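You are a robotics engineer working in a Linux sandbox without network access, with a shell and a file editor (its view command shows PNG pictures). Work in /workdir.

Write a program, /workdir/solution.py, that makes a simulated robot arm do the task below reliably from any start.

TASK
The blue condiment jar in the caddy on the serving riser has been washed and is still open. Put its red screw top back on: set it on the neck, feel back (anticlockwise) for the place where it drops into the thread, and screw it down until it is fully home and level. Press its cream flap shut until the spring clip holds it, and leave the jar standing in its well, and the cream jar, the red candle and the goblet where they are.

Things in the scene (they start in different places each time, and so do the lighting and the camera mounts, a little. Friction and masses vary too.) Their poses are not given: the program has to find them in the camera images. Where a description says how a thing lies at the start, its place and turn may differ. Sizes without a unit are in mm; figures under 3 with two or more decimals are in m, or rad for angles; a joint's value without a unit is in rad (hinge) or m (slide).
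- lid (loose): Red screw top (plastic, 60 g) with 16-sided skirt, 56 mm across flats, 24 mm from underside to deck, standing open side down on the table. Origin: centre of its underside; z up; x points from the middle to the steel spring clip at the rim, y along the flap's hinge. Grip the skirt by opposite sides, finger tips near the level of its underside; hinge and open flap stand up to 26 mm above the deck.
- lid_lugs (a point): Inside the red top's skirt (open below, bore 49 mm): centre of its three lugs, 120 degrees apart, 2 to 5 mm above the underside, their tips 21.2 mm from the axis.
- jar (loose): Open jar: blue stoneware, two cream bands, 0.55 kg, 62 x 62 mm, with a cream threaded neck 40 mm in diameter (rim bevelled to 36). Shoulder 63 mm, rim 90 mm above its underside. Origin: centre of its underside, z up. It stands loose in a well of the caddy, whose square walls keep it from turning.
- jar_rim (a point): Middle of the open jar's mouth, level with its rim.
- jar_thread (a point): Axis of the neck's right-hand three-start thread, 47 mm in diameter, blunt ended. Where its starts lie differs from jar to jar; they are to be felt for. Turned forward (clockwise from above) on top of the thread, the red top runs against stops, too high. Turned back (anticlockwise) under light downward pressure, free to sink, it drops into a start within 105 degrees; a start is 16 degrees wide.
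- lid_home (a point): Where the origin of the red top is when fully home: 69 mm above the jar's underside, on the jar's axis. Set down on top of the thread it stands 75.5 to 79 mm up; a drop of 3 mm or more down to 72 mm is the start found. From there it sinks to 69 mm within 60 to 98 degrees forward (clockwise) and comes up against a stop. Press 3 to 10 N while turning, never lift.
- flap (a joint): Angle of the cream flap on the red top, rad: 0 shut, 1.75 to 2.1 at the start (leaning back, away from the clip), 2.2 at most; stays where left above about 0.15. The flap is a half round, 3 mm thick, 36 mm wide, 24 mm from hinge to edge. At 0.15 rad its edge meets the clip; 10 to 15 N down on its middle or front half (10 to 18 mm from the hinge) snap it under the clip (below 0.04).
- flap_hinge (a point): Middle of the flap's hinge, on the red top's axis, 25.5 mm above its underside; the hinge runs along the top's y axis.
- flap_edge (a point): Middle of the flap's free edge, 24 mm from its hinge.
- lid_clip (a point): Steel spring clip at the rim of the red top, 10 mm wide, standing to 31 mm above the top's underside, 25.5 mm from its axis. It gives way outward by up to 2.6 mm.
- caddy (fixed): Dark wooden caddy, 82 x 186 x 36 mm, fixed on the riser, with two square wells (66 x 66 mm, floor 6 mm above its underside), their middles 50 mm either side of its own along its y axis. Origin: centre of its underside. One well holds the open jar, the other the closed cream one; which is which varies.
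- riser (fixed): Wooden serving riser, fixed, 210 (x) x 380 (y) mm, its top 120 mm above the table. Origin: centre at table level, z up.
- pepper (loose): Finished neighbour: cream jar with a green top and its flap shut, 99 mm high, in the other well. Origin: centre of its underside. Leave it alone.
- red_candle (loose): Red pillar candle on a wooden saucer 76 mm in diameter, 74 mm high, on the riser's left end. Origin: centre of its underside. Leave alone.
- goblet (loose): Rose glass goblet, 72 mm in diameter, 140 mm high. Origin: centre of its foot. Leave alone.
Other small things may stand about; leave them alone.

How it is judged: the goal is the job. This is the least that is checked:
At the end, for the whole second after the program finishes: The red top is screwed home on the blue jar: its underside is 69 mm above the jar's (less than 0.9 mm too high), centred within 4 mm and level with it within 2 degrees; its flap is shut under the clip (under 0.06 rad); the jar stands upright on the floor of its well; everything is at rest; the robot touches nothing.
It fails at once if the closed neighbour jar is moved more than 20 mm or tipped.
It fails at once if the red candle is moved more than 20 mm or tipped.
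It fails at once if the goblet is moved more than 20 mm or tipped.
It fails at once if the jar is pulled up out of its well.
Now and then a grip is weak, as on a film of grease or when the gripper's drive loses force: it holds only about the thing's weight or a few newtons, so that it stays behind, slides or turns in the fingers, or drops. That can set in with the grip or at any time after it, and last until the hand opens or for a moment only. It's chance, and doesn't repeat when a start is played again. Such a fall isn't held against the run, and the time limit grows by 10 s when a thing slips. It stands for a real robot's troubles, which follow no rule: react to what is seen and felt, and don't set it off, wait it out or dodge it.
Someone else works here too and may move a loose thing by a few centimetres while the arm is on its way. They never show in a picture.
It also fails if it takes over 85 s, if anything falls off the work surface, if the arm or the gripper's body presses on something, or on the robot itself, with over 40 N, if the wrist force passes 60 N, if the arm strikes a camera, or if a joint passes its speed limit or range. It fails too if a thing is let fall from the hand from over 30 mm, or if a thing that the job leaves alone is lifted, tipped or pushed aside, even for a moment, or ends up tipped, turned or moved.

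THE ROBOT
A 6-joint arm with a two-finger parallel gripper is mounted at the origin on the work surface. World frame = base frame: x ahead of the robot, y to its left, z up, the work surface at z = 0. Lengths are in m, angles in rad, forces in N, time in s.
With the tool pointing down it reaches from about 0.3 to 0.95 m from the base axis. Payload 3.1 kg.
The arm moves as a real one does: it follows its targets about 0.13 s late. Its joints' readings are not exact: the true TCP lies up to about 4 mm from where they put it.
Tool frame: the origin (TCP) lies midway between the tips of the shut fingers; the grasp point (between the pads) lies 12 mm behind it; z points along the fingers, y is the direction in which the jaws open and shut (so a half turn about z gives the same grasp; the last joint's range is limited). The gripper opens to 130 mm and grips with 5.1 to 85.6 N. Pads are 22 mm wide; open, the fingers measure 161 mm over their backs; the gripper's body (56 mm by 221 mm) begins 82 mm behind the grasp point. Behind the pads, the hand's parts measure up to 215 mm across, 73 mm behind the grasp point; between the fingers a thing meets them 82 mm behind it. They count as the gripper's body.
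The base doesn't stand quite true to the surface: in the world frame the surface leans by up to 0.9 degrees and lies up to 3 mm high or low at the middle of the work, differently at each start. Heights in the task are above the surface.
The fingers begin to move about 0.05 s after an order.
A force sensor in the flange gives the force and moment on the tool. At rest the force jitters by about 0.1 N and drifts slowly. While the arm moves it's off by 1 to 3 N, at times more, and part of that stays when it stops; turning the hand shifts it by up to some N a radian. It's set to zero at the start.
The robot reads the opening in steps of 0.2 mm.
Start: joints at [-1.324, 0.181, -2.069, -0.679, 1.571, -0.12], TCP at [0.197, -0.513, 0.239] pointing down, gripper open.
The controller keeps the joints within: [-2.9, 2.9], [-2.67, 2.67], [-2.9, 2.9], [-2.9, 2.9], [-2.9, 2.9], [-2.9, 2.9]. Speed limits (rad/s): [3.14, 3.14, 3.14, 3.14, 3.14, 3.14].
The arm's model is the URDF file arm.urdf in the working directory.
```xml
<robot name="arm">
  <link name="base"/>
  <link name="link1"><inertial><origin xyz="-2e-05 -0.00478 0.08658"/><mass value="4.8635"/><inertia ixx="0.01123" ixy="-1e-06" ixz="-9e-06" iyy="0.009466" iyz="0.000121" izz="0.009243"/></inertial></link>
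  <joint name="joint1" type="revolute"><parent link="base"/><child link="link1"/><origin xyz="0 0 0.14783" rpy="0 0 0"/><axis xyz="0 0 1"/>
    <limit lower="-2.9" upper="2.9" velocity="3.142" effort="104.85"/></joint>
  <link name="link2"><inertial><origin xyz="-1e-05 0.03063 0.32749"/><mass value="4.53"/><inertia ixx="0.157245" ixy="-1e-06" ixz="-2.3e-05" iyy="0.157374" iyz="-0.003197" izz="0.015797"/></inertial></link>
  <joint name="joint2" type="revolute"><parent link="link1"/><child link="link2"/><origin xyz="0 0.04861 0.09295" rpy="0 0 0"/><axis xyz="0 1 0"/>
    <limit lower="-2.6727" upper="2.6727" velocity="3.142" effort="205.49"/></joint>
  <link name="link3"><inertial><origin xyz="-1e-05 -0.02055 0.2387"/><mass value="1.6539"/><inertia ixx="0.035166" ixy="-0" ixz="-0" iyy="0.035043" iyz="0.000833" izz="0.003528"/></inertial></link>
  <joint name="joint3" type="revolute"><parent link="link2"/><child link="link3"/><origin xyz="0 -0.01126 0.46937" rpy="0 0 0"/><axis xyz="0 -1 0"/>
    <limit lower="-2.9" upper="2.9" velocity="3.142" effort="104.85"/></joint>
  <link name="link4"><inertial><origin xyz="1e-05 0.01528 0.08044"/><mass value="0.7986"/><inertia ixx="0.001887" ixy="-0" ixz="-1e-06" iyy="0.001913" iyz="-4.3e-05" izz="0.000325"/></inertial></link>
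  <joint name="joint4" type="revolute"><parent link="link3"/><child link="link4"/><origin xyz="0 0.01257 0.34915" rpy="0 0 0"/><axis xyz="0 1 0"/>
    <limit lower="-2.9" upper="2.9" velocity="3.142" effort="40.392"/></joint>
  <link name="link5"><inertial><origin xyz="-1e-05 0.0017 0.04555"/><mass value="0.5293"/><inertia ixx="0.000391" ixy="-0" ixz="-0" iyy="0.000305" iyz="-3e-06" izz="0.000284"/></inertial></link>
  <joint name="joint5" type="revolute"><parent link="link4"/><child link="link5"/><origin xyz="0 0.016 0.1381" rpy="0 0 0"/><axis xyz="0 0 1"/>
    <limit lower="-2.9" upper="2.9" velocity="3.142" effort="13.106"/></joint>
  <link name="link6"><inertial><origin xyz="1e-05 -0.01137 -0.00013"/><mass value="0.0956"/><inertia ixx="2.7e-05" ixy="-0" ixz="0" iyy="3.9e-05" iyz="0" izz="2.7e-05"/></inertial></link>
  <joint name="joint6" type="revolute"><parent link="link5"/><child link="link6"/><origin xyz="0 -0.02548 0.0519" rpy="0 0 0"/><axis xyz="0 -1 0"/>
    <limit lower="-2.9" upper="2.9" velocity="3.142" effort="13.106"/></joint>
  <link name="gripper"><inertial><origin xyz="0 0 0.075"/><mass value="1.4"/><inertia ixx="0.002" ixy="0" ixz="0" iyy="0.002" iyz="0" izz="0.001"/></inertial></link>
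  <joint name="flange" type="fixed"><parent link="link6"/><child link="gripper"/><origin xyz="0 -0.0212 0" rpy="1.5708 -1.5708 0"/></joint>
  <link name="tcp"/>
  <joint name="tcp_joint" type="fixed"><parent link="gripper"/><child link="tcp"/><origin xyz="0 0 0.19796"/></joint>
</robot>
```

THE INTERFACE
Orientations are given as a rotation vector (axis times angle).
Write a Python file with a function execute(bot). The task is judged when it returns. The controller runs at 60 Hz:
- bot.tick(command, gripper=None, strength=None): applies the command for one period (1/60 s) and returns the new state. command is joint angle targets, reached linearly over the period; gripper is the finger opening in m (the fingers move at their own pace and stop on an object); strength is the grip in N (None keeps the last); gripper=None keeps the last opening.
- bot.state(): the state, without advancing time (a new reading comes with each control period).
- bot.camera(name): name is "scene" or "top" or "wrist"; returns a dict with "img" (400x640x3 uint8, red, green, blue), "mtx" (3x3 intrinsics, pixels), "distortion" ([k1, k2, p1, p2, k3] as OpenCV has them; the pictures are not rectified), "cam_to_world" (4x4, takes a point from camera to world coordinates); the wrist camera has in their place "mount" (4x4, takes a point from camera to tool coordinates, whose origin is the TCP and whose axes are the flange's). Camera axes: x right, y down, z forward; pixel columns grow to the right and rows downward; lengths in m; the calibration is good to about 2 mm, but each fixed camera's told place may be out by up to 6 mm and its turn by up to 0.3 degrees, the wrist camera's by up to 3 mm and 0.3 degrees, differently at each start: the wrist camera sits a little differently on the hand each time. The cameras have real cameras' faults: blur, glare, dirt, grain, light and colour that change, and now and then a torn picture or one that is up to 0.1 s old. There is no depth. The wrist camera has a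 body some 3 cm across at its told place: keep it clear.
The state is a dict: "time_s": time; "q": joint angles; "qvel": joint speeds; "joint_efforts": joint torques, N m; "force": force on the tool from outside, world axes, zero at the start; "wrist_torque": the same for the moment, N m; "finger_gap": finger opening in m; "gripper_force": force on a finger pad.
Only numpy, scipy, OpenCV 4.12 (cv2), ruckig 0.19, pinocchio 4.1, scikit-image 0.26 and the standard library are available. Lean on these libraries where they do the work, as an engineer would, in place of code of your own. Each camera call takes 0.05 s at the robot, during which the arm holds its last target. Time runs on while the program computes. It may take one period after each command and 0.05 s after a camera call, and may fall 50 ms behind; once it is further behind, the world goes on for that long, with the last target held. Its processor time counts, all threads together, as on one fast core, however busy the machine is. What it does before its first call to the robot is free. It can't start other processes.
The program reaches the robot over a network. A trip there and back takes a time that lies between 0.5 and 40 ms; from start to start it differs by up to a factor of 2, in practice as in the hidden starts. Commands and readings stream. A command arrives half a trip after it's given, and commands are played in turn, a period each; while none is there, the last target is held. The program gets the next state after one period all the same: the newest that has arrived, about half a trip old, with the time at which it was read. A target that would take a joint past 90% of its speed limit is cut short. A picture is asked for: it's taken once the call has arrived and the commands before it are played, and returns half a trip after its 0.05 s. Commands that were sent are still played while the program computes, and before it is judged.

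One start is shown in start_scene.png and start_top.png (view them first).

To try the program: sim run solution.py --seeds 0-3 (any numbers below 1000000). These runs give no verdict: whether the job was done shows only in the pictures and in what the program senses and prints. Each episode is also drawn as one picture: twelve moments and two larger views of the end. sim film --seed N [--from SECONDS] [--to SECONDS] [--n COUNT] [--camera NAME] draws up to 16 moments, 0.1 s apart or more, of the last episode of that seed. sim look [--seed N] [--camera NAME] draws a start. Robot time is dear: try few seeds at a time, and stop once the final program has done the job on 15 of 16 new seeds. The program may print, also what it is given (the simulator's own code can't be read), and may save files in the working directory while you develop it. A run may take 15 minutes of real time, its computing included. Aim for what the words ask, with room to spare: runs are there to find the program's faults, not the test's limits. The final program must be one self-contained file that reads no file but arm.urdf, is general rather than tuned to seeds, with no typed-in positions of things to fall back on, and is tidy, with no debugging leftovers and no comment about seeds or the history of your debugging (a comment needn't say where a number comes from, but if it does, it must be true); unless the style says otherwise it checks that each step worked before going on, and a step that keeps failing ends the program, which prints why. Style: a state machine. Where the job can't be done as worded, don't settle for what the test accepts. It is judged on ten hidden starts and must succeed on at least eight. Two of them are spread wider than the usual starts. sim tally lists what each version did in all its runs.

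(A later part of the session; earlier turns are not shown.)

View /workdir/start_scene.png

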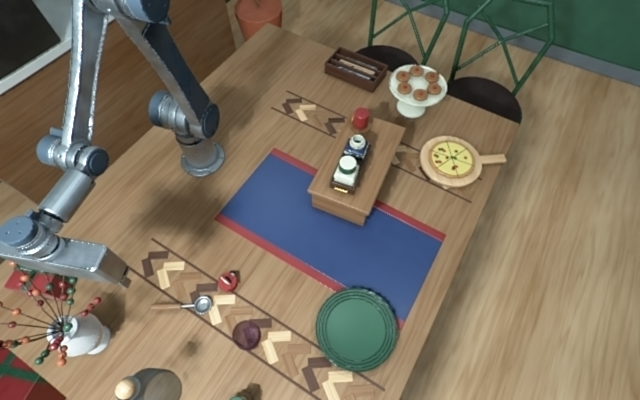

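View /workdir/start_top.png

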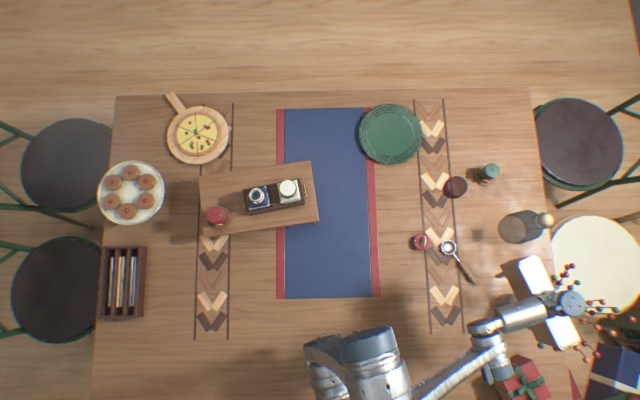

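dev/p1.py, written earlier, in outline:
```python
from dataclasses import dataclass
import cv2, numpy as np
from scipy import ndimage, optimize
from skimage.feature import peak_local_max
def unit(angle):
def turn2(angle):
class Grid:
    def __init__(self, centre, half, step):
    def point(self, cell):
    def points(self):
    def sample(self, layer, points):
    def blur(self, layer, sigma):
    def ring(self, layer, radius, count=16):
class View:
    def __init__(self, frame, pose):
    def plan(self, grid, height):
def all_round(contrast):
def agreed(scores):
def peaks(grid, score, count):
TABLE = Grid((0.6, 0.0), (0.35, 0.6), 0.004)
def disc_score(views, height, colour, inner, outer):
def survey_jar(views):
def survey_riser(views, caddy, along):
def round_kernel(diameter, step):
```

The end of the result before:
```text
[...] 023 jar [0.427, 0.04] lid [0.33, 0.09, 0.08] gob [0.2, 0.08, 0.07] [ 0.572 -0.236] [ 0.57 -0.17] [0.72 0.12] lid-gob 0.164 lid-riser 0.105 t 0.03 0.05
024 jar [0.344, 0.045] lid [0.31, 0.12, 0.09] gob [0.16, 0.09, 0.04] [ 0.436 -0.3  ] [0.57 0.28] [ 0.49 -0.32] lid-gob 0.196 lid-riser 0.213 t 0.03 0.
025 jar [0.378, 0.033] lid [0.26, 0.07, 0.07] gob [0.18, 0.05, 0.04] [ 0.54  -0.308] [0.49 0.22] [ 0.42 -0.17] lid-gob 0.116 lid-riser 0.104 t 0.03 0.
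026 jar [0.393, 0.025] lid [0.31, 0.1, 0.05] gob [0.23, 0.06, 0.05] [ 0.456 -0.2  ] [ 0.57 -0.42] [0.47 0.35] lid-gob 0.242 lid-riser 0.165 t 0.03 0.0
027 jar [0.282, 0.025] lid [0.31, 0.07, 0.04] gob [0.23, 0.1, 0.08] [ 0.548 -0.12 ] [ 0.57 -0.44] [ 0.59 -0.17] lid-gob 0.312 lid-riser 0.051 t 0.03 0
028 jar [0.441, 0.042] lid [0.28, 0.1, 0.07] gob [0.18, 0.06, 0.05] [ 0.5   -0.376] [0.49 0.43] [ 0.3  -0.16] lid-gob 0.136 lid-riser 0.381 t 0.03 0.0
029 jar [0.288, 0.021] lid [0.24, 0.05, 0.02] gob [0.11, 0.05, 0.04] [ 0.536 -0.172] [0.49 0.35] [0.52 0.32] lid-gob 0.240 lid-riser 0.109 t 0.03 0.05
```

```bash
cd /workdir; cat > dev/a4.py <<'E'
import pickle,cv2,numpy as np
log,pics=pickle.load(open('data/e1_1.pkl','rb'))
P={p['tag']:p for p in pics}
M=P['jar25']['mount'];K=P['jar25']['mtx']
def pr(p):
    c=np.linalg.inv(M)@np.r_[p,1]; return (K@c[:3])[:2]/c[2]
out=[]
for k,g in(('jar23closed',0),('lid30',.085),('jar25b',.08)):
    im=P[k]['img'][200:280,230:410]; im=cv2.resize(im,None,fx=8,fy=8,interpolation=cv2.INTER_CUBIC); im=(255*(im/255.)**.55).astype(np.uint8)
    for z in(0,-.024):
      for x in(-.011,0,.011):
        for y in(0,.005,.01,.015):
          for s in (1,-1):
            u=(pr([x,s*(g/2+y),z])-(230,200)+.5)*8
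            cv2.circle(im,tuple(int(v) for v in u),2,(255,0,0) if z==0 else (0,255,0),-1)
    out.append(im)
cv2.imwrite('m.png',np.vstack(out)[...,::-1])
E
python3 dev/a4.py
```

View /workdir/m.png

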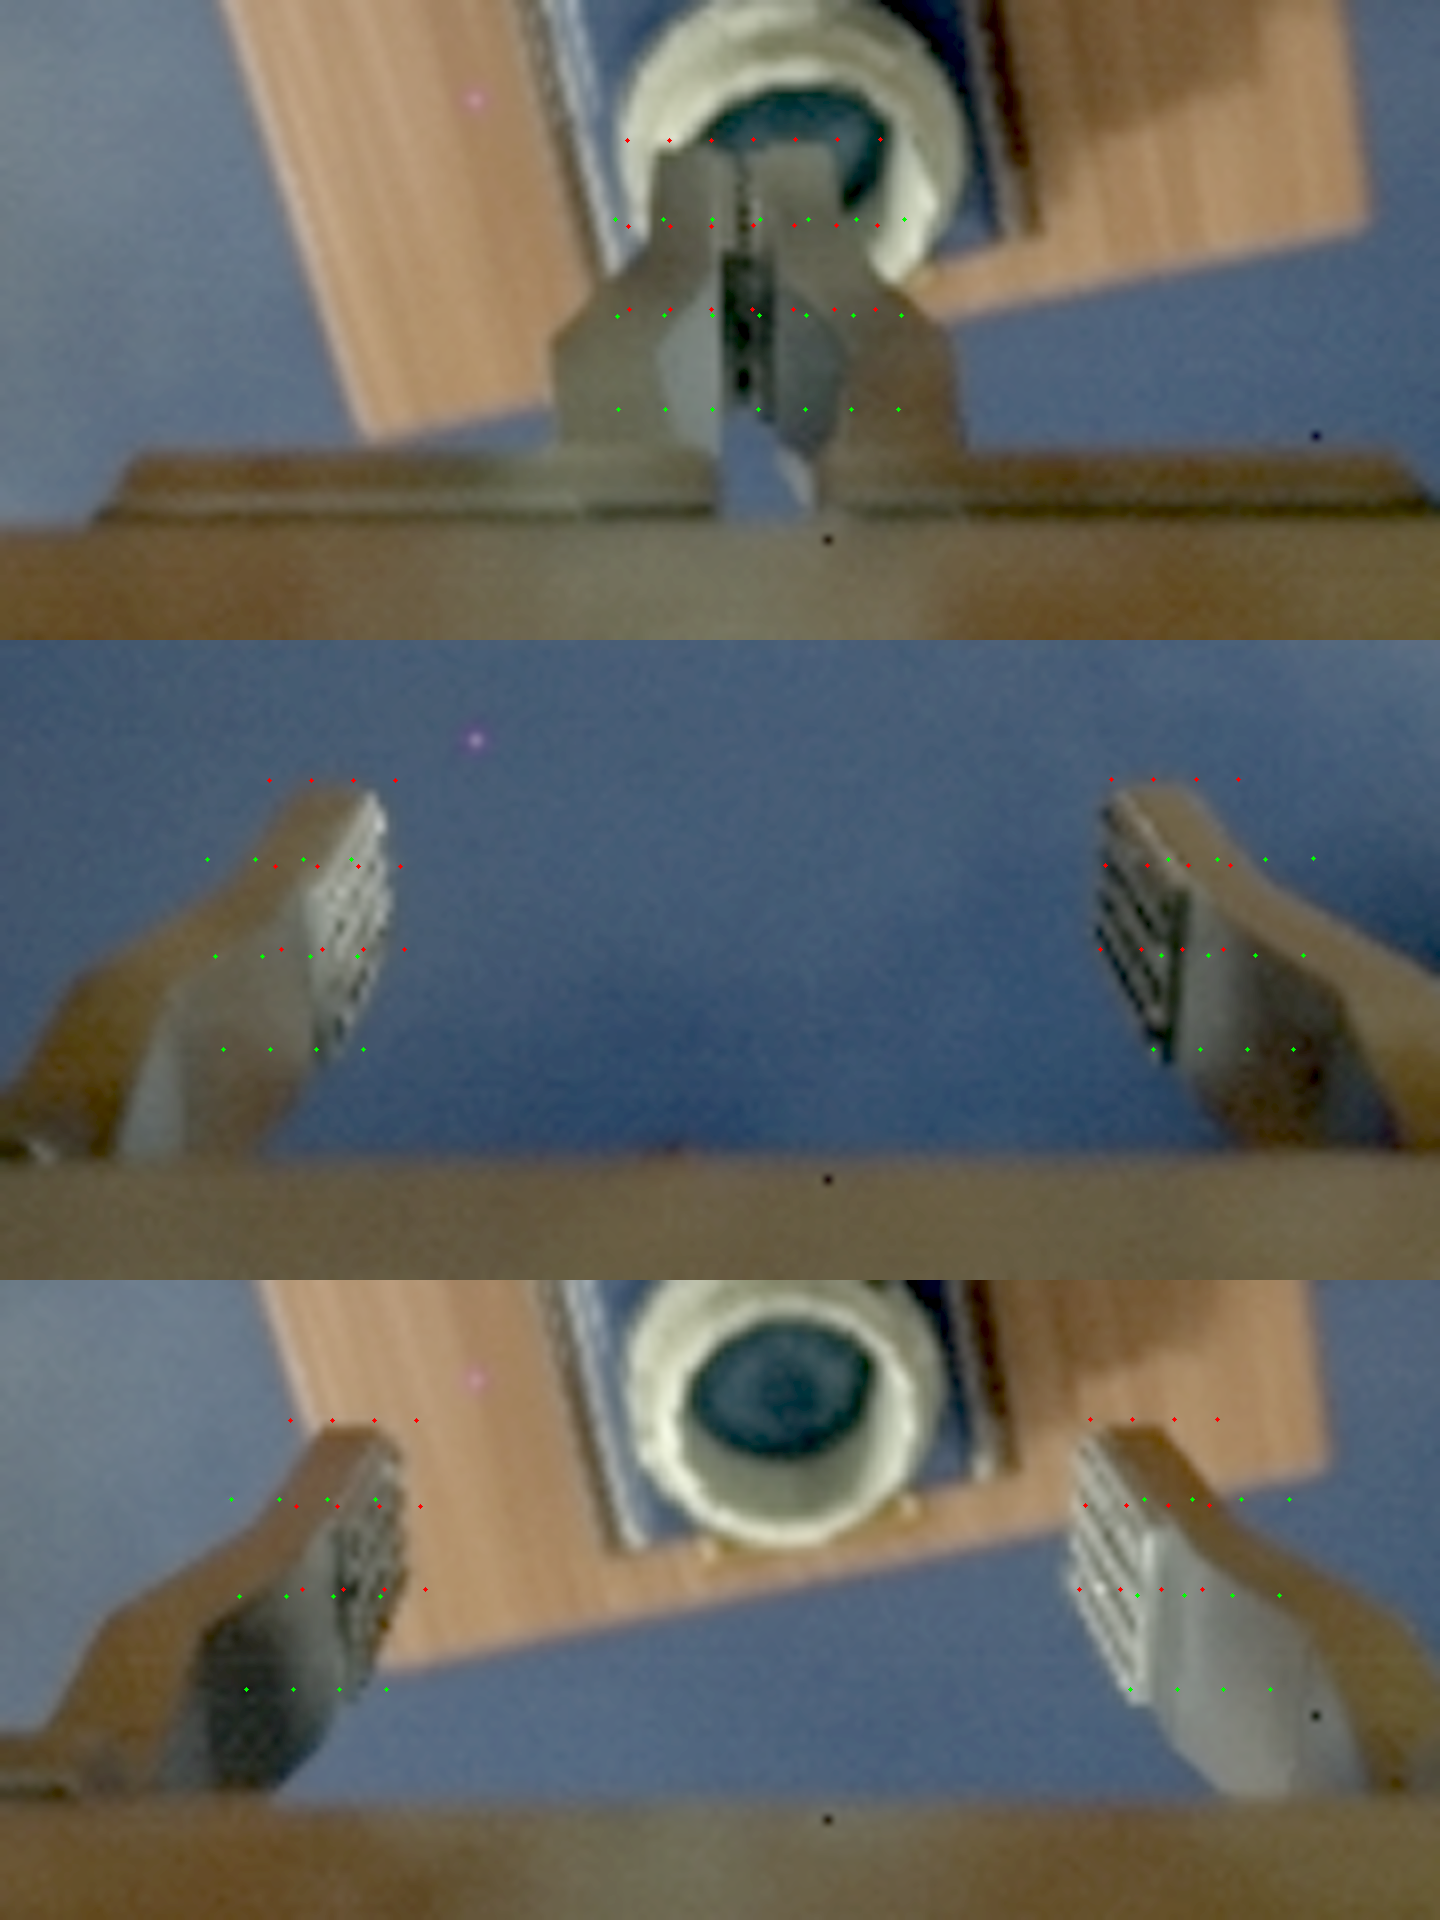

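```bash
cd /workdir; cat >> dev/p1.py <<'E'

THREAD_R=.0235; HINGE=.0255; FLAP_LENGTH=.024
RAYS = unit(np.arange(64) * 2 * np.pi / 64)

def onto_plane(points, eye, height):
    """Where points appear on a level plane when seen from `eye`."""
    return eye[:2] + (points[..., :2] - eye[:2]) * (eye[2] - height) / (eye[2] - points[..., 2:])

def fit_outline(grid, layer, centre, outline, reach):
    """Shift and swell an outline (one point per ray, about its centre) onto the layer's falling edges.

    Returns the centre, the swelling and the share of the outline that lies on an edge."""
    fit = np.array([*centre, 0.0])
    design = np.column_stack([RAYS, np.ones(len(RAYS))])
    for width in (reach, 0.002):
        steps = np.arange(-width, width, 0.0001)
        rays = fit[:2] + outline[:, None] + (fit[2] + steps)[:, None] * RAYS[:, None]
        fall = -ndimage.gaussian_filter1d(grid.sample(layer, rays), 5, axis=1, order=1, mode="nearest")
        strength, offset = fall.max(axis=1), steps[fall.argmax(axis=1)]
        weight = np.clip(strength / (np.percentile(strength, 60) + 1e-9), 0, 1)
        solved = optimize.least_squares(lambda p: weight * (design @ p - offset * 1e3), np.zeros(3),
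                                        lambda p: weight[:, None] * design, loss="cauchy", f_scale=0.4).x / 1e3
        fit += solved
    on_edge = (np.abs(design @ solved - offset) < 0.0009) & (weight > 0.3)
    return fit[:2], fit[2], on_edge.mean()

def find_circle(grid, layer, radius, count=1):
    """Centres round which the layer falls most evenly at this radius."""
    smooth = grid.blur(layer, 0.0015)
    fall = grid.ring(smooth, radius - 0.003, 24) - grid.ring(smooth, radius + 0.003, 24)
    return [p for p, _ in peaks(grid, np.tanh(fall / 0.2).mean(axis=-1), count)]

def see_neck(view, near, height):
    """Axis of the jar's thread, whose crest is at this height, or None."""
    wide = Grid(near, 0.06, 0.0015)
    for guess in find_circle(wide, view.plan(wide, height) @ LIGHT, THREAD_R):
        grid = Grid(guess, 0.036, 0.0005)
        light = view.plan(grid, height) @ LIGHT
        centre, swell, share = fit_outline(grid, light, guess, THREAD_R * RAYS, 0.004)
        hollow = np.median(grid.sample(light, centre + 0.02 * RAYS)) - np.median(grid.sample(light, centre + 0.007 * RAYS))
        return centre, swell, share, hollow

@dataclass
class Lid:
    centre: np.ndarray
    heading: float
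    flap: float
    swell: float=0
    share: float=0
    match: float=0

def lid_parts(flap):
    """Corners of the flap and of the clip in the top's own frame."""
    arc = unit(np.linspace(-np.pi / 2, np.pi / 2, 9)) * (FLAP_LENGTH, FLAP_LENGTH)
    arc[:,1]=np.clip(arc[:,1],-.018,.018)
    along, across = np.array([np.cos(flap), 0, np.sin(flap)]), np.array([-np.sin(flap), 0, np.cos(flap)])
    face = arc[:, :1] * along + arc[:, 1:] * (0, 1, 0) + (0, 0, HINGE)
    clip = [(x, y, z) for x in (0.0235, 0.0275) for y in (-0.005, 0.005) for z in (DECK, 0.031)]
    return np.vstack([face + 0.0015 * across, face - 0.0015 * across]), np.array(clip)

def fit_flap(grid, red, centre, base, eye, dbg=None):
    """Heading and flap angle at which flap and clip best cover what is not red on the deck."""
    deck = np.linalg.norm(grid.points() - centre, axis=-1) < LID_R - 0.0015
    pale = -red[deck] + red[deck].mean()
    pale /= np.linalg.norm(pale) + 1e-9

    def mismatch(angles):
        drawn = np.zeros(grid.shape, np.uint8)
        for part in lid_parts(angles[1]):
            placed = np.column_stack([centre + part[:, :2] @ turn2(angles[0]).T, base + part[:, 2]])
            cells = (onto_plane(placed, eye, base + DECK) - grid.corner) / grid.step
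            cv2.fillConvexPoly(drawn, cv2.convexHull((cells[:, ::-1] * 64).astype(np.int32)), 255, cv2.LINE_AA, 6)
        if dbg is not None: dbg['drawn']=drawn
        model = grid.blur(drawn.astype(np.float32), 0.001)[deck]
        model -= model.mean()
        return -(model @ pale) / (np.linalg.norm(model) + 1e-9)

    tries = [(heading, flap) for heading in np.radians(np.arange(0, 360, 15)) for flap in (0.1, 1.1, 1.75, 2.05)]
    tries.sort(key=mismatch)
    rival = next(t for t in tries if np.cos(t[0] - tries[0][0]) < 0)
    fits = [optimize.minimize(mismatch, start, method="Nelder-Mead", bounds=[(None, None), (0, 2.2)],
                              options={"initial_simplex": np.add(start, [(0, 0), (0.1, 0), (0, 0.1)]), "xatol": 0.005, "fatol": 1e-3})
            for start in (tries[0], rival)]
    best = min(fits, key=lambda f: f.fun)
    if dbg is not None: mismatch(best.x); dbg['rival']=-max(f.fun for f in fits)
    return best.x[0], best.x[1], -best.fun

def see_lid(view, near, base, reach=.03, dbg=None):
    eye = view.pose[:3, 3]
    wide = Grid(near, reach + 0.035, 0.002)
    red = view.plan(wide, base + DECK/2) @ RED
    for guess in find_circle(wide, np.maximum(red, np.percentile(red,30)), LID_R):
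        grid = Grid(guess, 0.045, 0.0006)
        red = view.plan(grid, base + DECK) @ RED
        rims = [onto_plane(np.column_stack([guess + LID_R * RAYS, np.full(len(RAYS), base + up)]), eye, base + DECK) - guess for up in (0, DECK)]
        lower = ((rims[0] - rims[1]) * RAYS).sum(axis=1, keepdims=True) > 0
        outline=np.where(lower, *rims)
        centre, swell, share = fit_outline(grid, np.maximum(red, np.percentile(red,25)), guess, outline, 0.005)
        heading, flap, match = fit_flap(grid, red, centre, base, eye, dbg)
        if dbg is not None: dbg.update(grid=grid,red=red,outline=centre+outline+swell*RAYS,rgb=view.plan(grid,base+DECK))
        return Lid(centre, heading, flap, swell, share, match)
E
cat > dev/a5.py <<'E'
from p1 import *
import pickle,time
np.set_printoptions(precision=4,suppress=True)
log,pics=pickle.load(open('data/e1_1.pkl','rb'))
ims=[]
for p in pics[2:]:
    v=View(p,p['T']@p['mount'])
    if p['tag'][:3]=='jar': print(p['tag'],see_neck(v,(.52,.156),.205)); continue
    base=0.001 if p['tag'][:3] in('lid','gri') else p['T'][2,3]-.0027
    d={};t=time.process_time(); L=see_lid(v,p['T'][:2,3],base,dbg=d); t=time.process_time()-t
    print(p['tag'],(L.centre-p['T'][:2,3])*1e3,'%.1f %.2f swell %.2f share %.2f match %.2f rival %.2f t %.2f'%(np.degrees(L.heading),L.flap,L.swell*1e3,L.share,L.match,d['rival'],t))
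    im=cv2.resize(((np.exp(d['rgb'])-12).clip(0,255)**.7*5.2).astype(np.uint8),None,fx=3,fy=3); g=d['grid']
    for q in d['outline']: cv2.circle(im,tuple(int(x) for x in(((q-g.corner)/g.step+.5)*3)[::-1]),1,(0,255,0))
    cv2.drawContours(im,cv2.findContours((cv2.resize(d['drawn'],None,fx=3,fy=3)>127).astype(np.uint8),cv2.RETR_LIST,cv2.CHAIN_APPROX_NONE)[0],-1,(0,255,255))
    r=cv2.resize(cv2.normalize(d['red'],None,0,255,cv2.NORM_MINMAX).astype(np.uint8),None,fx=3,fy=3)
    ims.append(np.vstack([im,np.dstack([r]*3)]))
cv2.imwrite('m.png',np.hstack([ims[i] for i in(1,2,3,6)])[...,::-1])
E
python3 dev/a5.py
```

View /workdir/m.png

```text
jar33 (array([0.5289, 0.1531]), np.float64(0.0010195635306506194), np.float64(0.9375), np.float32(1.7220135))
jar25 (array([0.5291, 0.1526]), np.float64(0.0006702635752011238), np.float64(0.953125), np.float32(1.6148562))
jar25b (array([0.5256, 0.1555]), np.float64(0.0005770842078279322), np.float64(0.890625), np.float32(1.3896937))
jar23closed (array([0.5259, 0.1561]), np.float64(0.00021984241850409524), np.float64(0.75), np.float32(0.78729916))
lid30 [ 2.4987 -0.9743] 347.8 1.75 swell -0.01 share 0.59 match 0.73 rival 0.67 t 0.03
lid16 [ 3.1155 -2.1307] 348.9 1.77 swell -0.08 share 0.67 match 0.81 rival 0.79 t 0.03
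lid07 [ 4.1375 -2.5578] 348.7 1.79 swell -0.64 share 0.62 match 0.85 rival 0.82 t 0.03
lid00 [ 4.7108 -4.6457] 349.5 1.82 swell -1.45 share 0.64 match 0.79 rival 0.73 t 0.03
grip [ 1.7714 -3.4586] 348.6 1.86 swell -0.63 share 0.48 match 0.71 rival 0.68 t 0.03
lift [-0.4985  2.4426] 164.3 1.49 swell -1.25 share 0.47 match 0.54 rival 0.45 t 0.03
held [ 1.0965 -5.8471] 349.7 1.81 swell -1.79 share 0.62 match 0.93 rival 0.86 t 0.03
```

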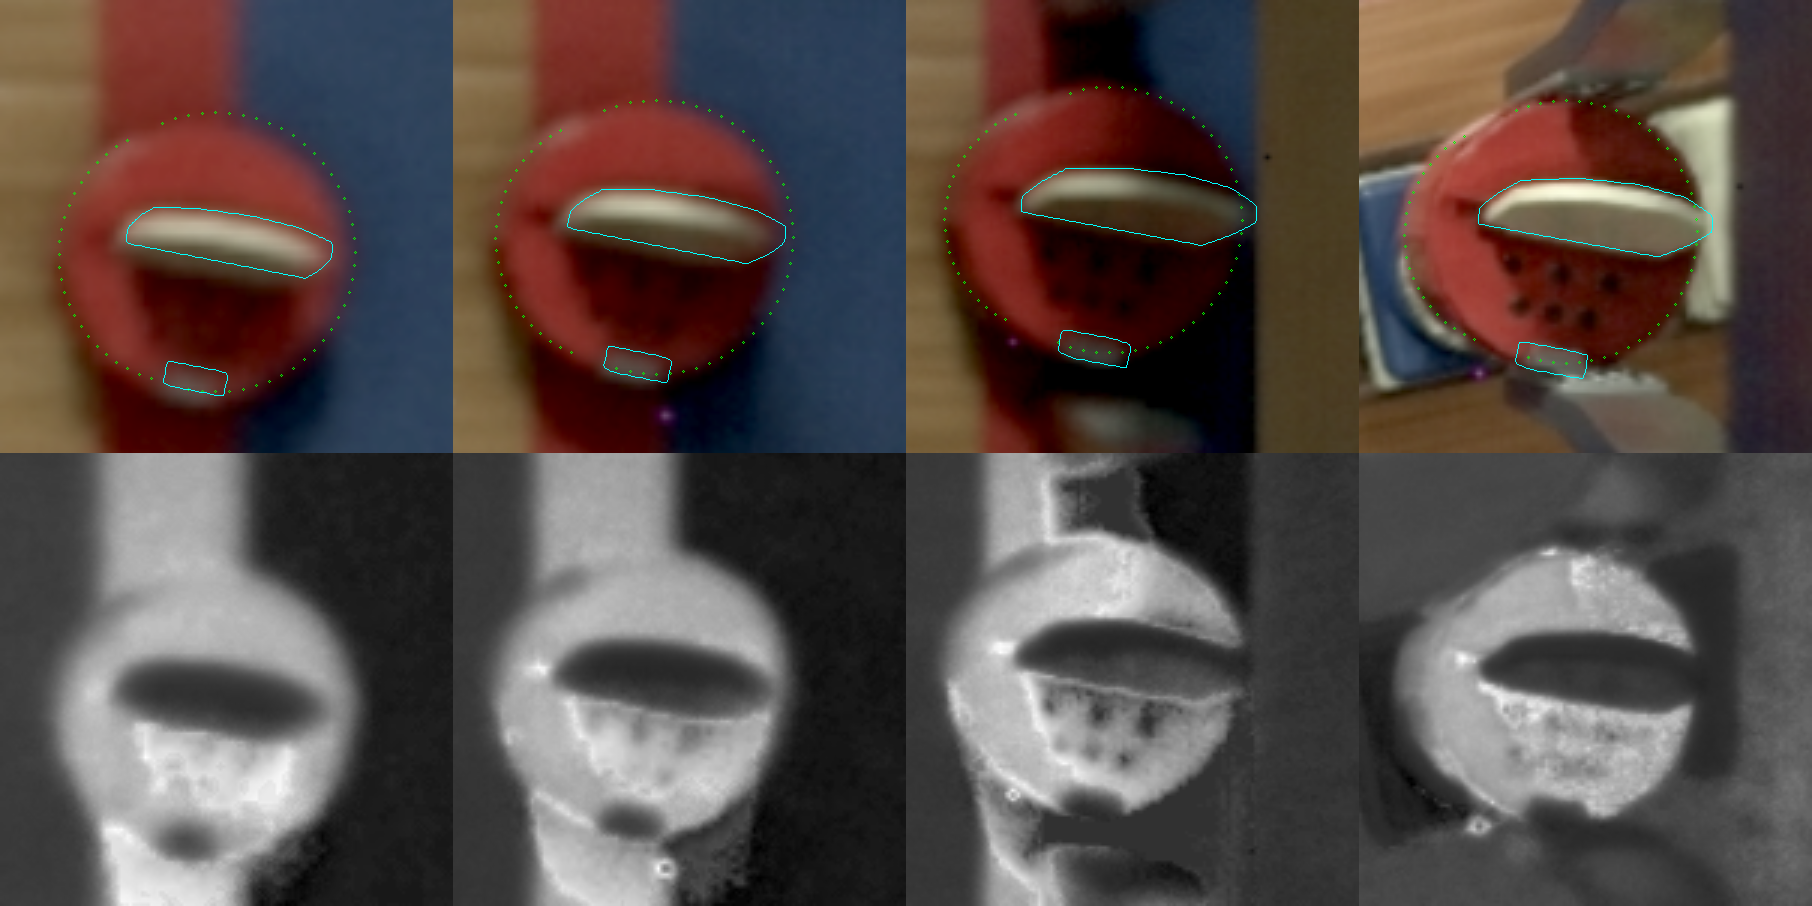

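```bash
cd /workdir; python3 - <<'E'
s=open('dev/p1.py').read()
s=s.replace("""        fall = -ndimage.gaussian_filter1d(grid.sample(layer, rays), 5, axis=1, order=1, mode="nearest")
""","""        logs = grid.sample(layer, rays)
        slope = ndimage.gaussian_filter1d(np.exp(logs), 6, axis=1, order=1, mode="nearest")
        fall = np.linalg.norm(slope, axis=-1) * (0.3 + 0.7 * (slope @ inside < 0))
""").replace("outline, reach):","outline, reach, inside):")
s=s.replace("""fit_outline(grid, light, guess, THREAD_R * RAYS, 0.004)""","""fit_outline(grid, view.plan(grid, height), guess, THREAD_R * RAYS, 0.003, LIGHT)""")
s=s.replace("np.maximum(red, np.percentile(red,25)), guess, outline, 0.005)","view.plan(grid, base + DECK), guess, outline, 0.005, RED)")
s=s.replace("""(FLAP_LENGTH, FLAP_LENGTH)
    arc[:,1]=np.clip(arc[:,1],-.018,.018)""","(FLAP_LENGTH, 0.018)")
open('dev/p1.py','w').write(s)
E
python3 dev/a5.py
```

View /workdir/m.png

```text
jar33 (array([0.5289, 0.1532]), np.float64(0.00026550765206138054), np.float64(0.890625), np.float32(1.7236865))
jar25 (array([0.529 , 0.1527]), np.float64(9.905596265480054e-06), np.float64(0.9375), np.float32(1.633522))
jar25b (array([0.5257, 0.1549]), np.float64(-2.793918464598457e-05), np.float64(0.796875), np.float32(1.4334502))
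jar23closed (array([0.5258, 0.1561]), np.float64(-0.0003237078425627663), np.float64(0.703125), np.float32(0.7941799))
lid30 [ 2.8387 -1.398 ] 347.5 1.78 swell -1.03 share 0.88 match 0.76 rival 0.64 t 0.03
lid16 [ 2.4639 -2.6221] 348.2 1.76 swell -1.29 share 0.88 match 0.77 rival 0.66 t 0.03
lid07 [ 3.8518 -2.2194] 347.6 1.79 swell -1.45 share 0.81 match 0.81 rival 0.79 t 0.03
lid00 [ 4.7029 -2.7415] 347.3 1.83 swell -2.50 share 0.72 match 0.70 rival 0.68 t 0.03
grip [-0.0097  1.1182] 161.4 1.43 swell 1.18 share 0.62 match 0.56 rival 0.49 t 0.03
lift [0.712  1.9921] 161.1 1.41 swell 0.62 share 0.45 match 0.55 rival 0.48 t 0.03
held [ 0.959  -5.4968] 348.3 1.82 swell -0.52 share 0.69 match 0.89 rival 0.83 t 0.03
```

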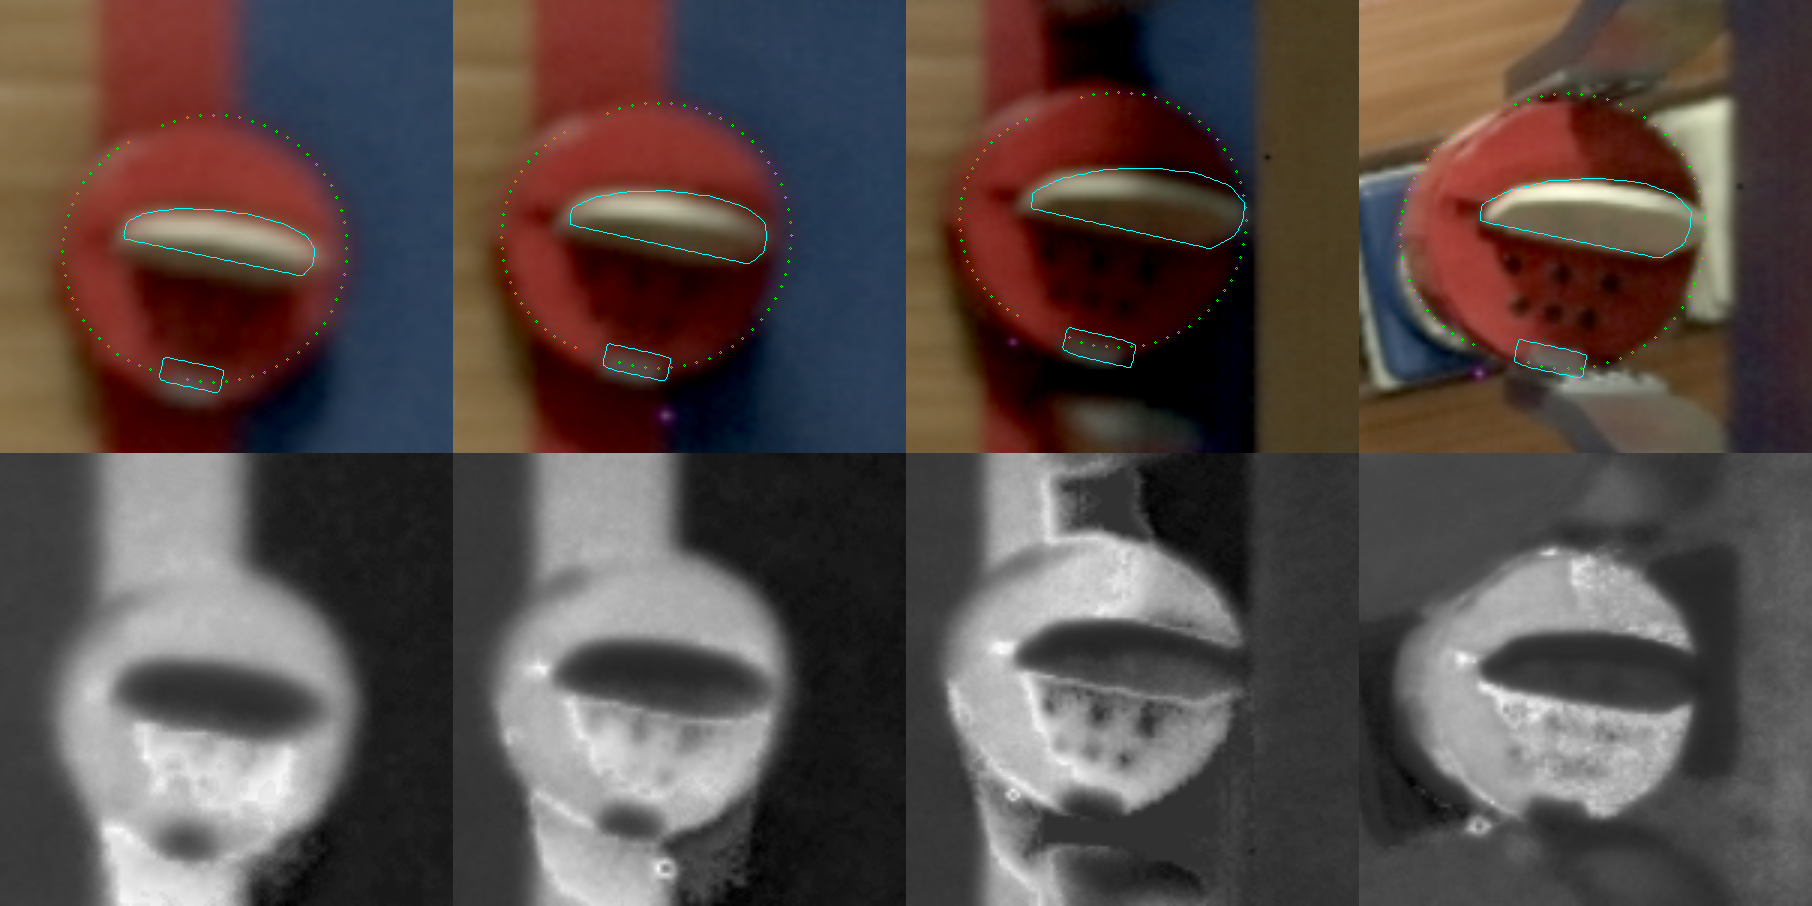

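```bash
cd /workdir; python3 - <<'E'
s=open('dev/p1.py').read()
a=s.index("def fit_outline"); b=s.index("def find_circle")
s=s[:a]+'''def fit_outline(grid, layer, centre, outline):
    """Shift an outline (a point per ray, about its centre) onto the layer's falling edges.

    Returns the new centre and the share of the outline that lies on an edge."""
    steps = np.arange(-0.006, 0.006, 0.0001)
    profiles = grid.sample(layer, centre + outline[:, None] + steps[:, None] * RAYS[:, None])
    fall = np.maximum(-ndimage.gaussian_filter1d(profiles, 6, axis=1, order=1, mode="nearest"), 0)
    fall /= fall.max(axis=1, keepdims=True) + 0.4 * np.median(fall.max(axis=1)) + 1e-9
    shifts = Grid((0, 0), 0.004, 0.0002).points().reshape(-1, 2)
    reached = np.clip(np.round((shifts @ RAYS.T - steps[0]) / 0.0001).astype(int), 0, len(steps) - 1)
    shift = shifts[fall[np.arange(len(RAYS)), reached].sum(axis=1).argmax()]
    offset, weight = steps[fall.argmax(axis=1)], fall.max(axis=1)
    design = np.column_stack([RAYS, np.ones(len(RAYS))])
    fit = optimize.least_squares(lambda p: np.append(weight * (design @ p - offset * 1e3), 2 * p[2]), [*shift * 1e3, 0],
                                 loss="cauchy", f_scale=0.5).x / 1e3
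    return centre + fit[:2], fit[2], np.mean(np.abs(design @ fit - offset) < 0.001)

'''+s[b:]
s=s.replace("view.plan(grid, height), guess, THREAD_R * RAYS, 0.003, LIGHT)","np.exp(view.plan(grid, height))@LIGHT, guess, THREAD_R * RAYS)")
s=s.replace("view.plan(grid, base + DECK), guess, outline, 0.005, RED)","np.exp(view.plan(grid, base + DECK))@RED, guess, outline)")
s=s.replace("dbg.update(grid=grid,red=red","dbg.update(grid=grid,red=np.exp(view.plan(grid, base + DECK))@RED")
s=s.replace("view.plan(wide, base + DECK/2) @ RED","view.plan(wide, base + DECK) @ RED")
open('dev/p1.py','w').write(s)
E
python3 dev/a5.py
```

View /workdir/m.png

```text
jar33 (array([0.5287, 0.1531]), np.float64(0.00010945851126852851), np.float64(0.71875), np.float32(1.7244))
jar25 (array([0.5288, 0.1525]), np.float64(-4.9679936524029466e-05), np.float64(0.796875), np.float32(1.6602306))
jar25b (array([0.5257, 0.1548]), np.float64(-0.00011041917319106764), np.float64(0.6875), np.float32(1.4499483))
jar23closed (array([0.5258, 0.1562]), np.float64(-0.0004939898018703519), np.float64(0.640625), np.float32(0.8034754))
lid30 [ 3.3011 -2.146 ] 347.6 1.81 swell -0.49 share 0.70 match 0.80 rival 0.76 t 0.03
lid16 [ 3.4966 -3.3577] 348.8 1.82 swell -1.01 share 0.67 match 0.85 rival 0.81 t 0.03
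lid07 [ 3.8162 -3.7225] 348.1 1.81 swell -1.48 share 0.73 match 0.87 rival 0.84 t 0.03
lid00 [ 4.0286 -4.3819] 348.7 1.82 swell -1.84 share 0.72 match 0.74 rival 0.72 t 0.03
grip [-0.1297 -4.5931] 167.0 1.36 swell -1.92 share 0.69 match 0.71 rival 0.69 t 0.03
lift [ 0.6357 -3.033 ] 165.8 1.35 swell -2.53 share 0.70 match 0.69 rival 0.69 t 0.03
held [ 1.0356 -5.8545] 348.9 1.83 swell -1.11 share 0.75 match 0.90 rival 0.84 t 0.03
```

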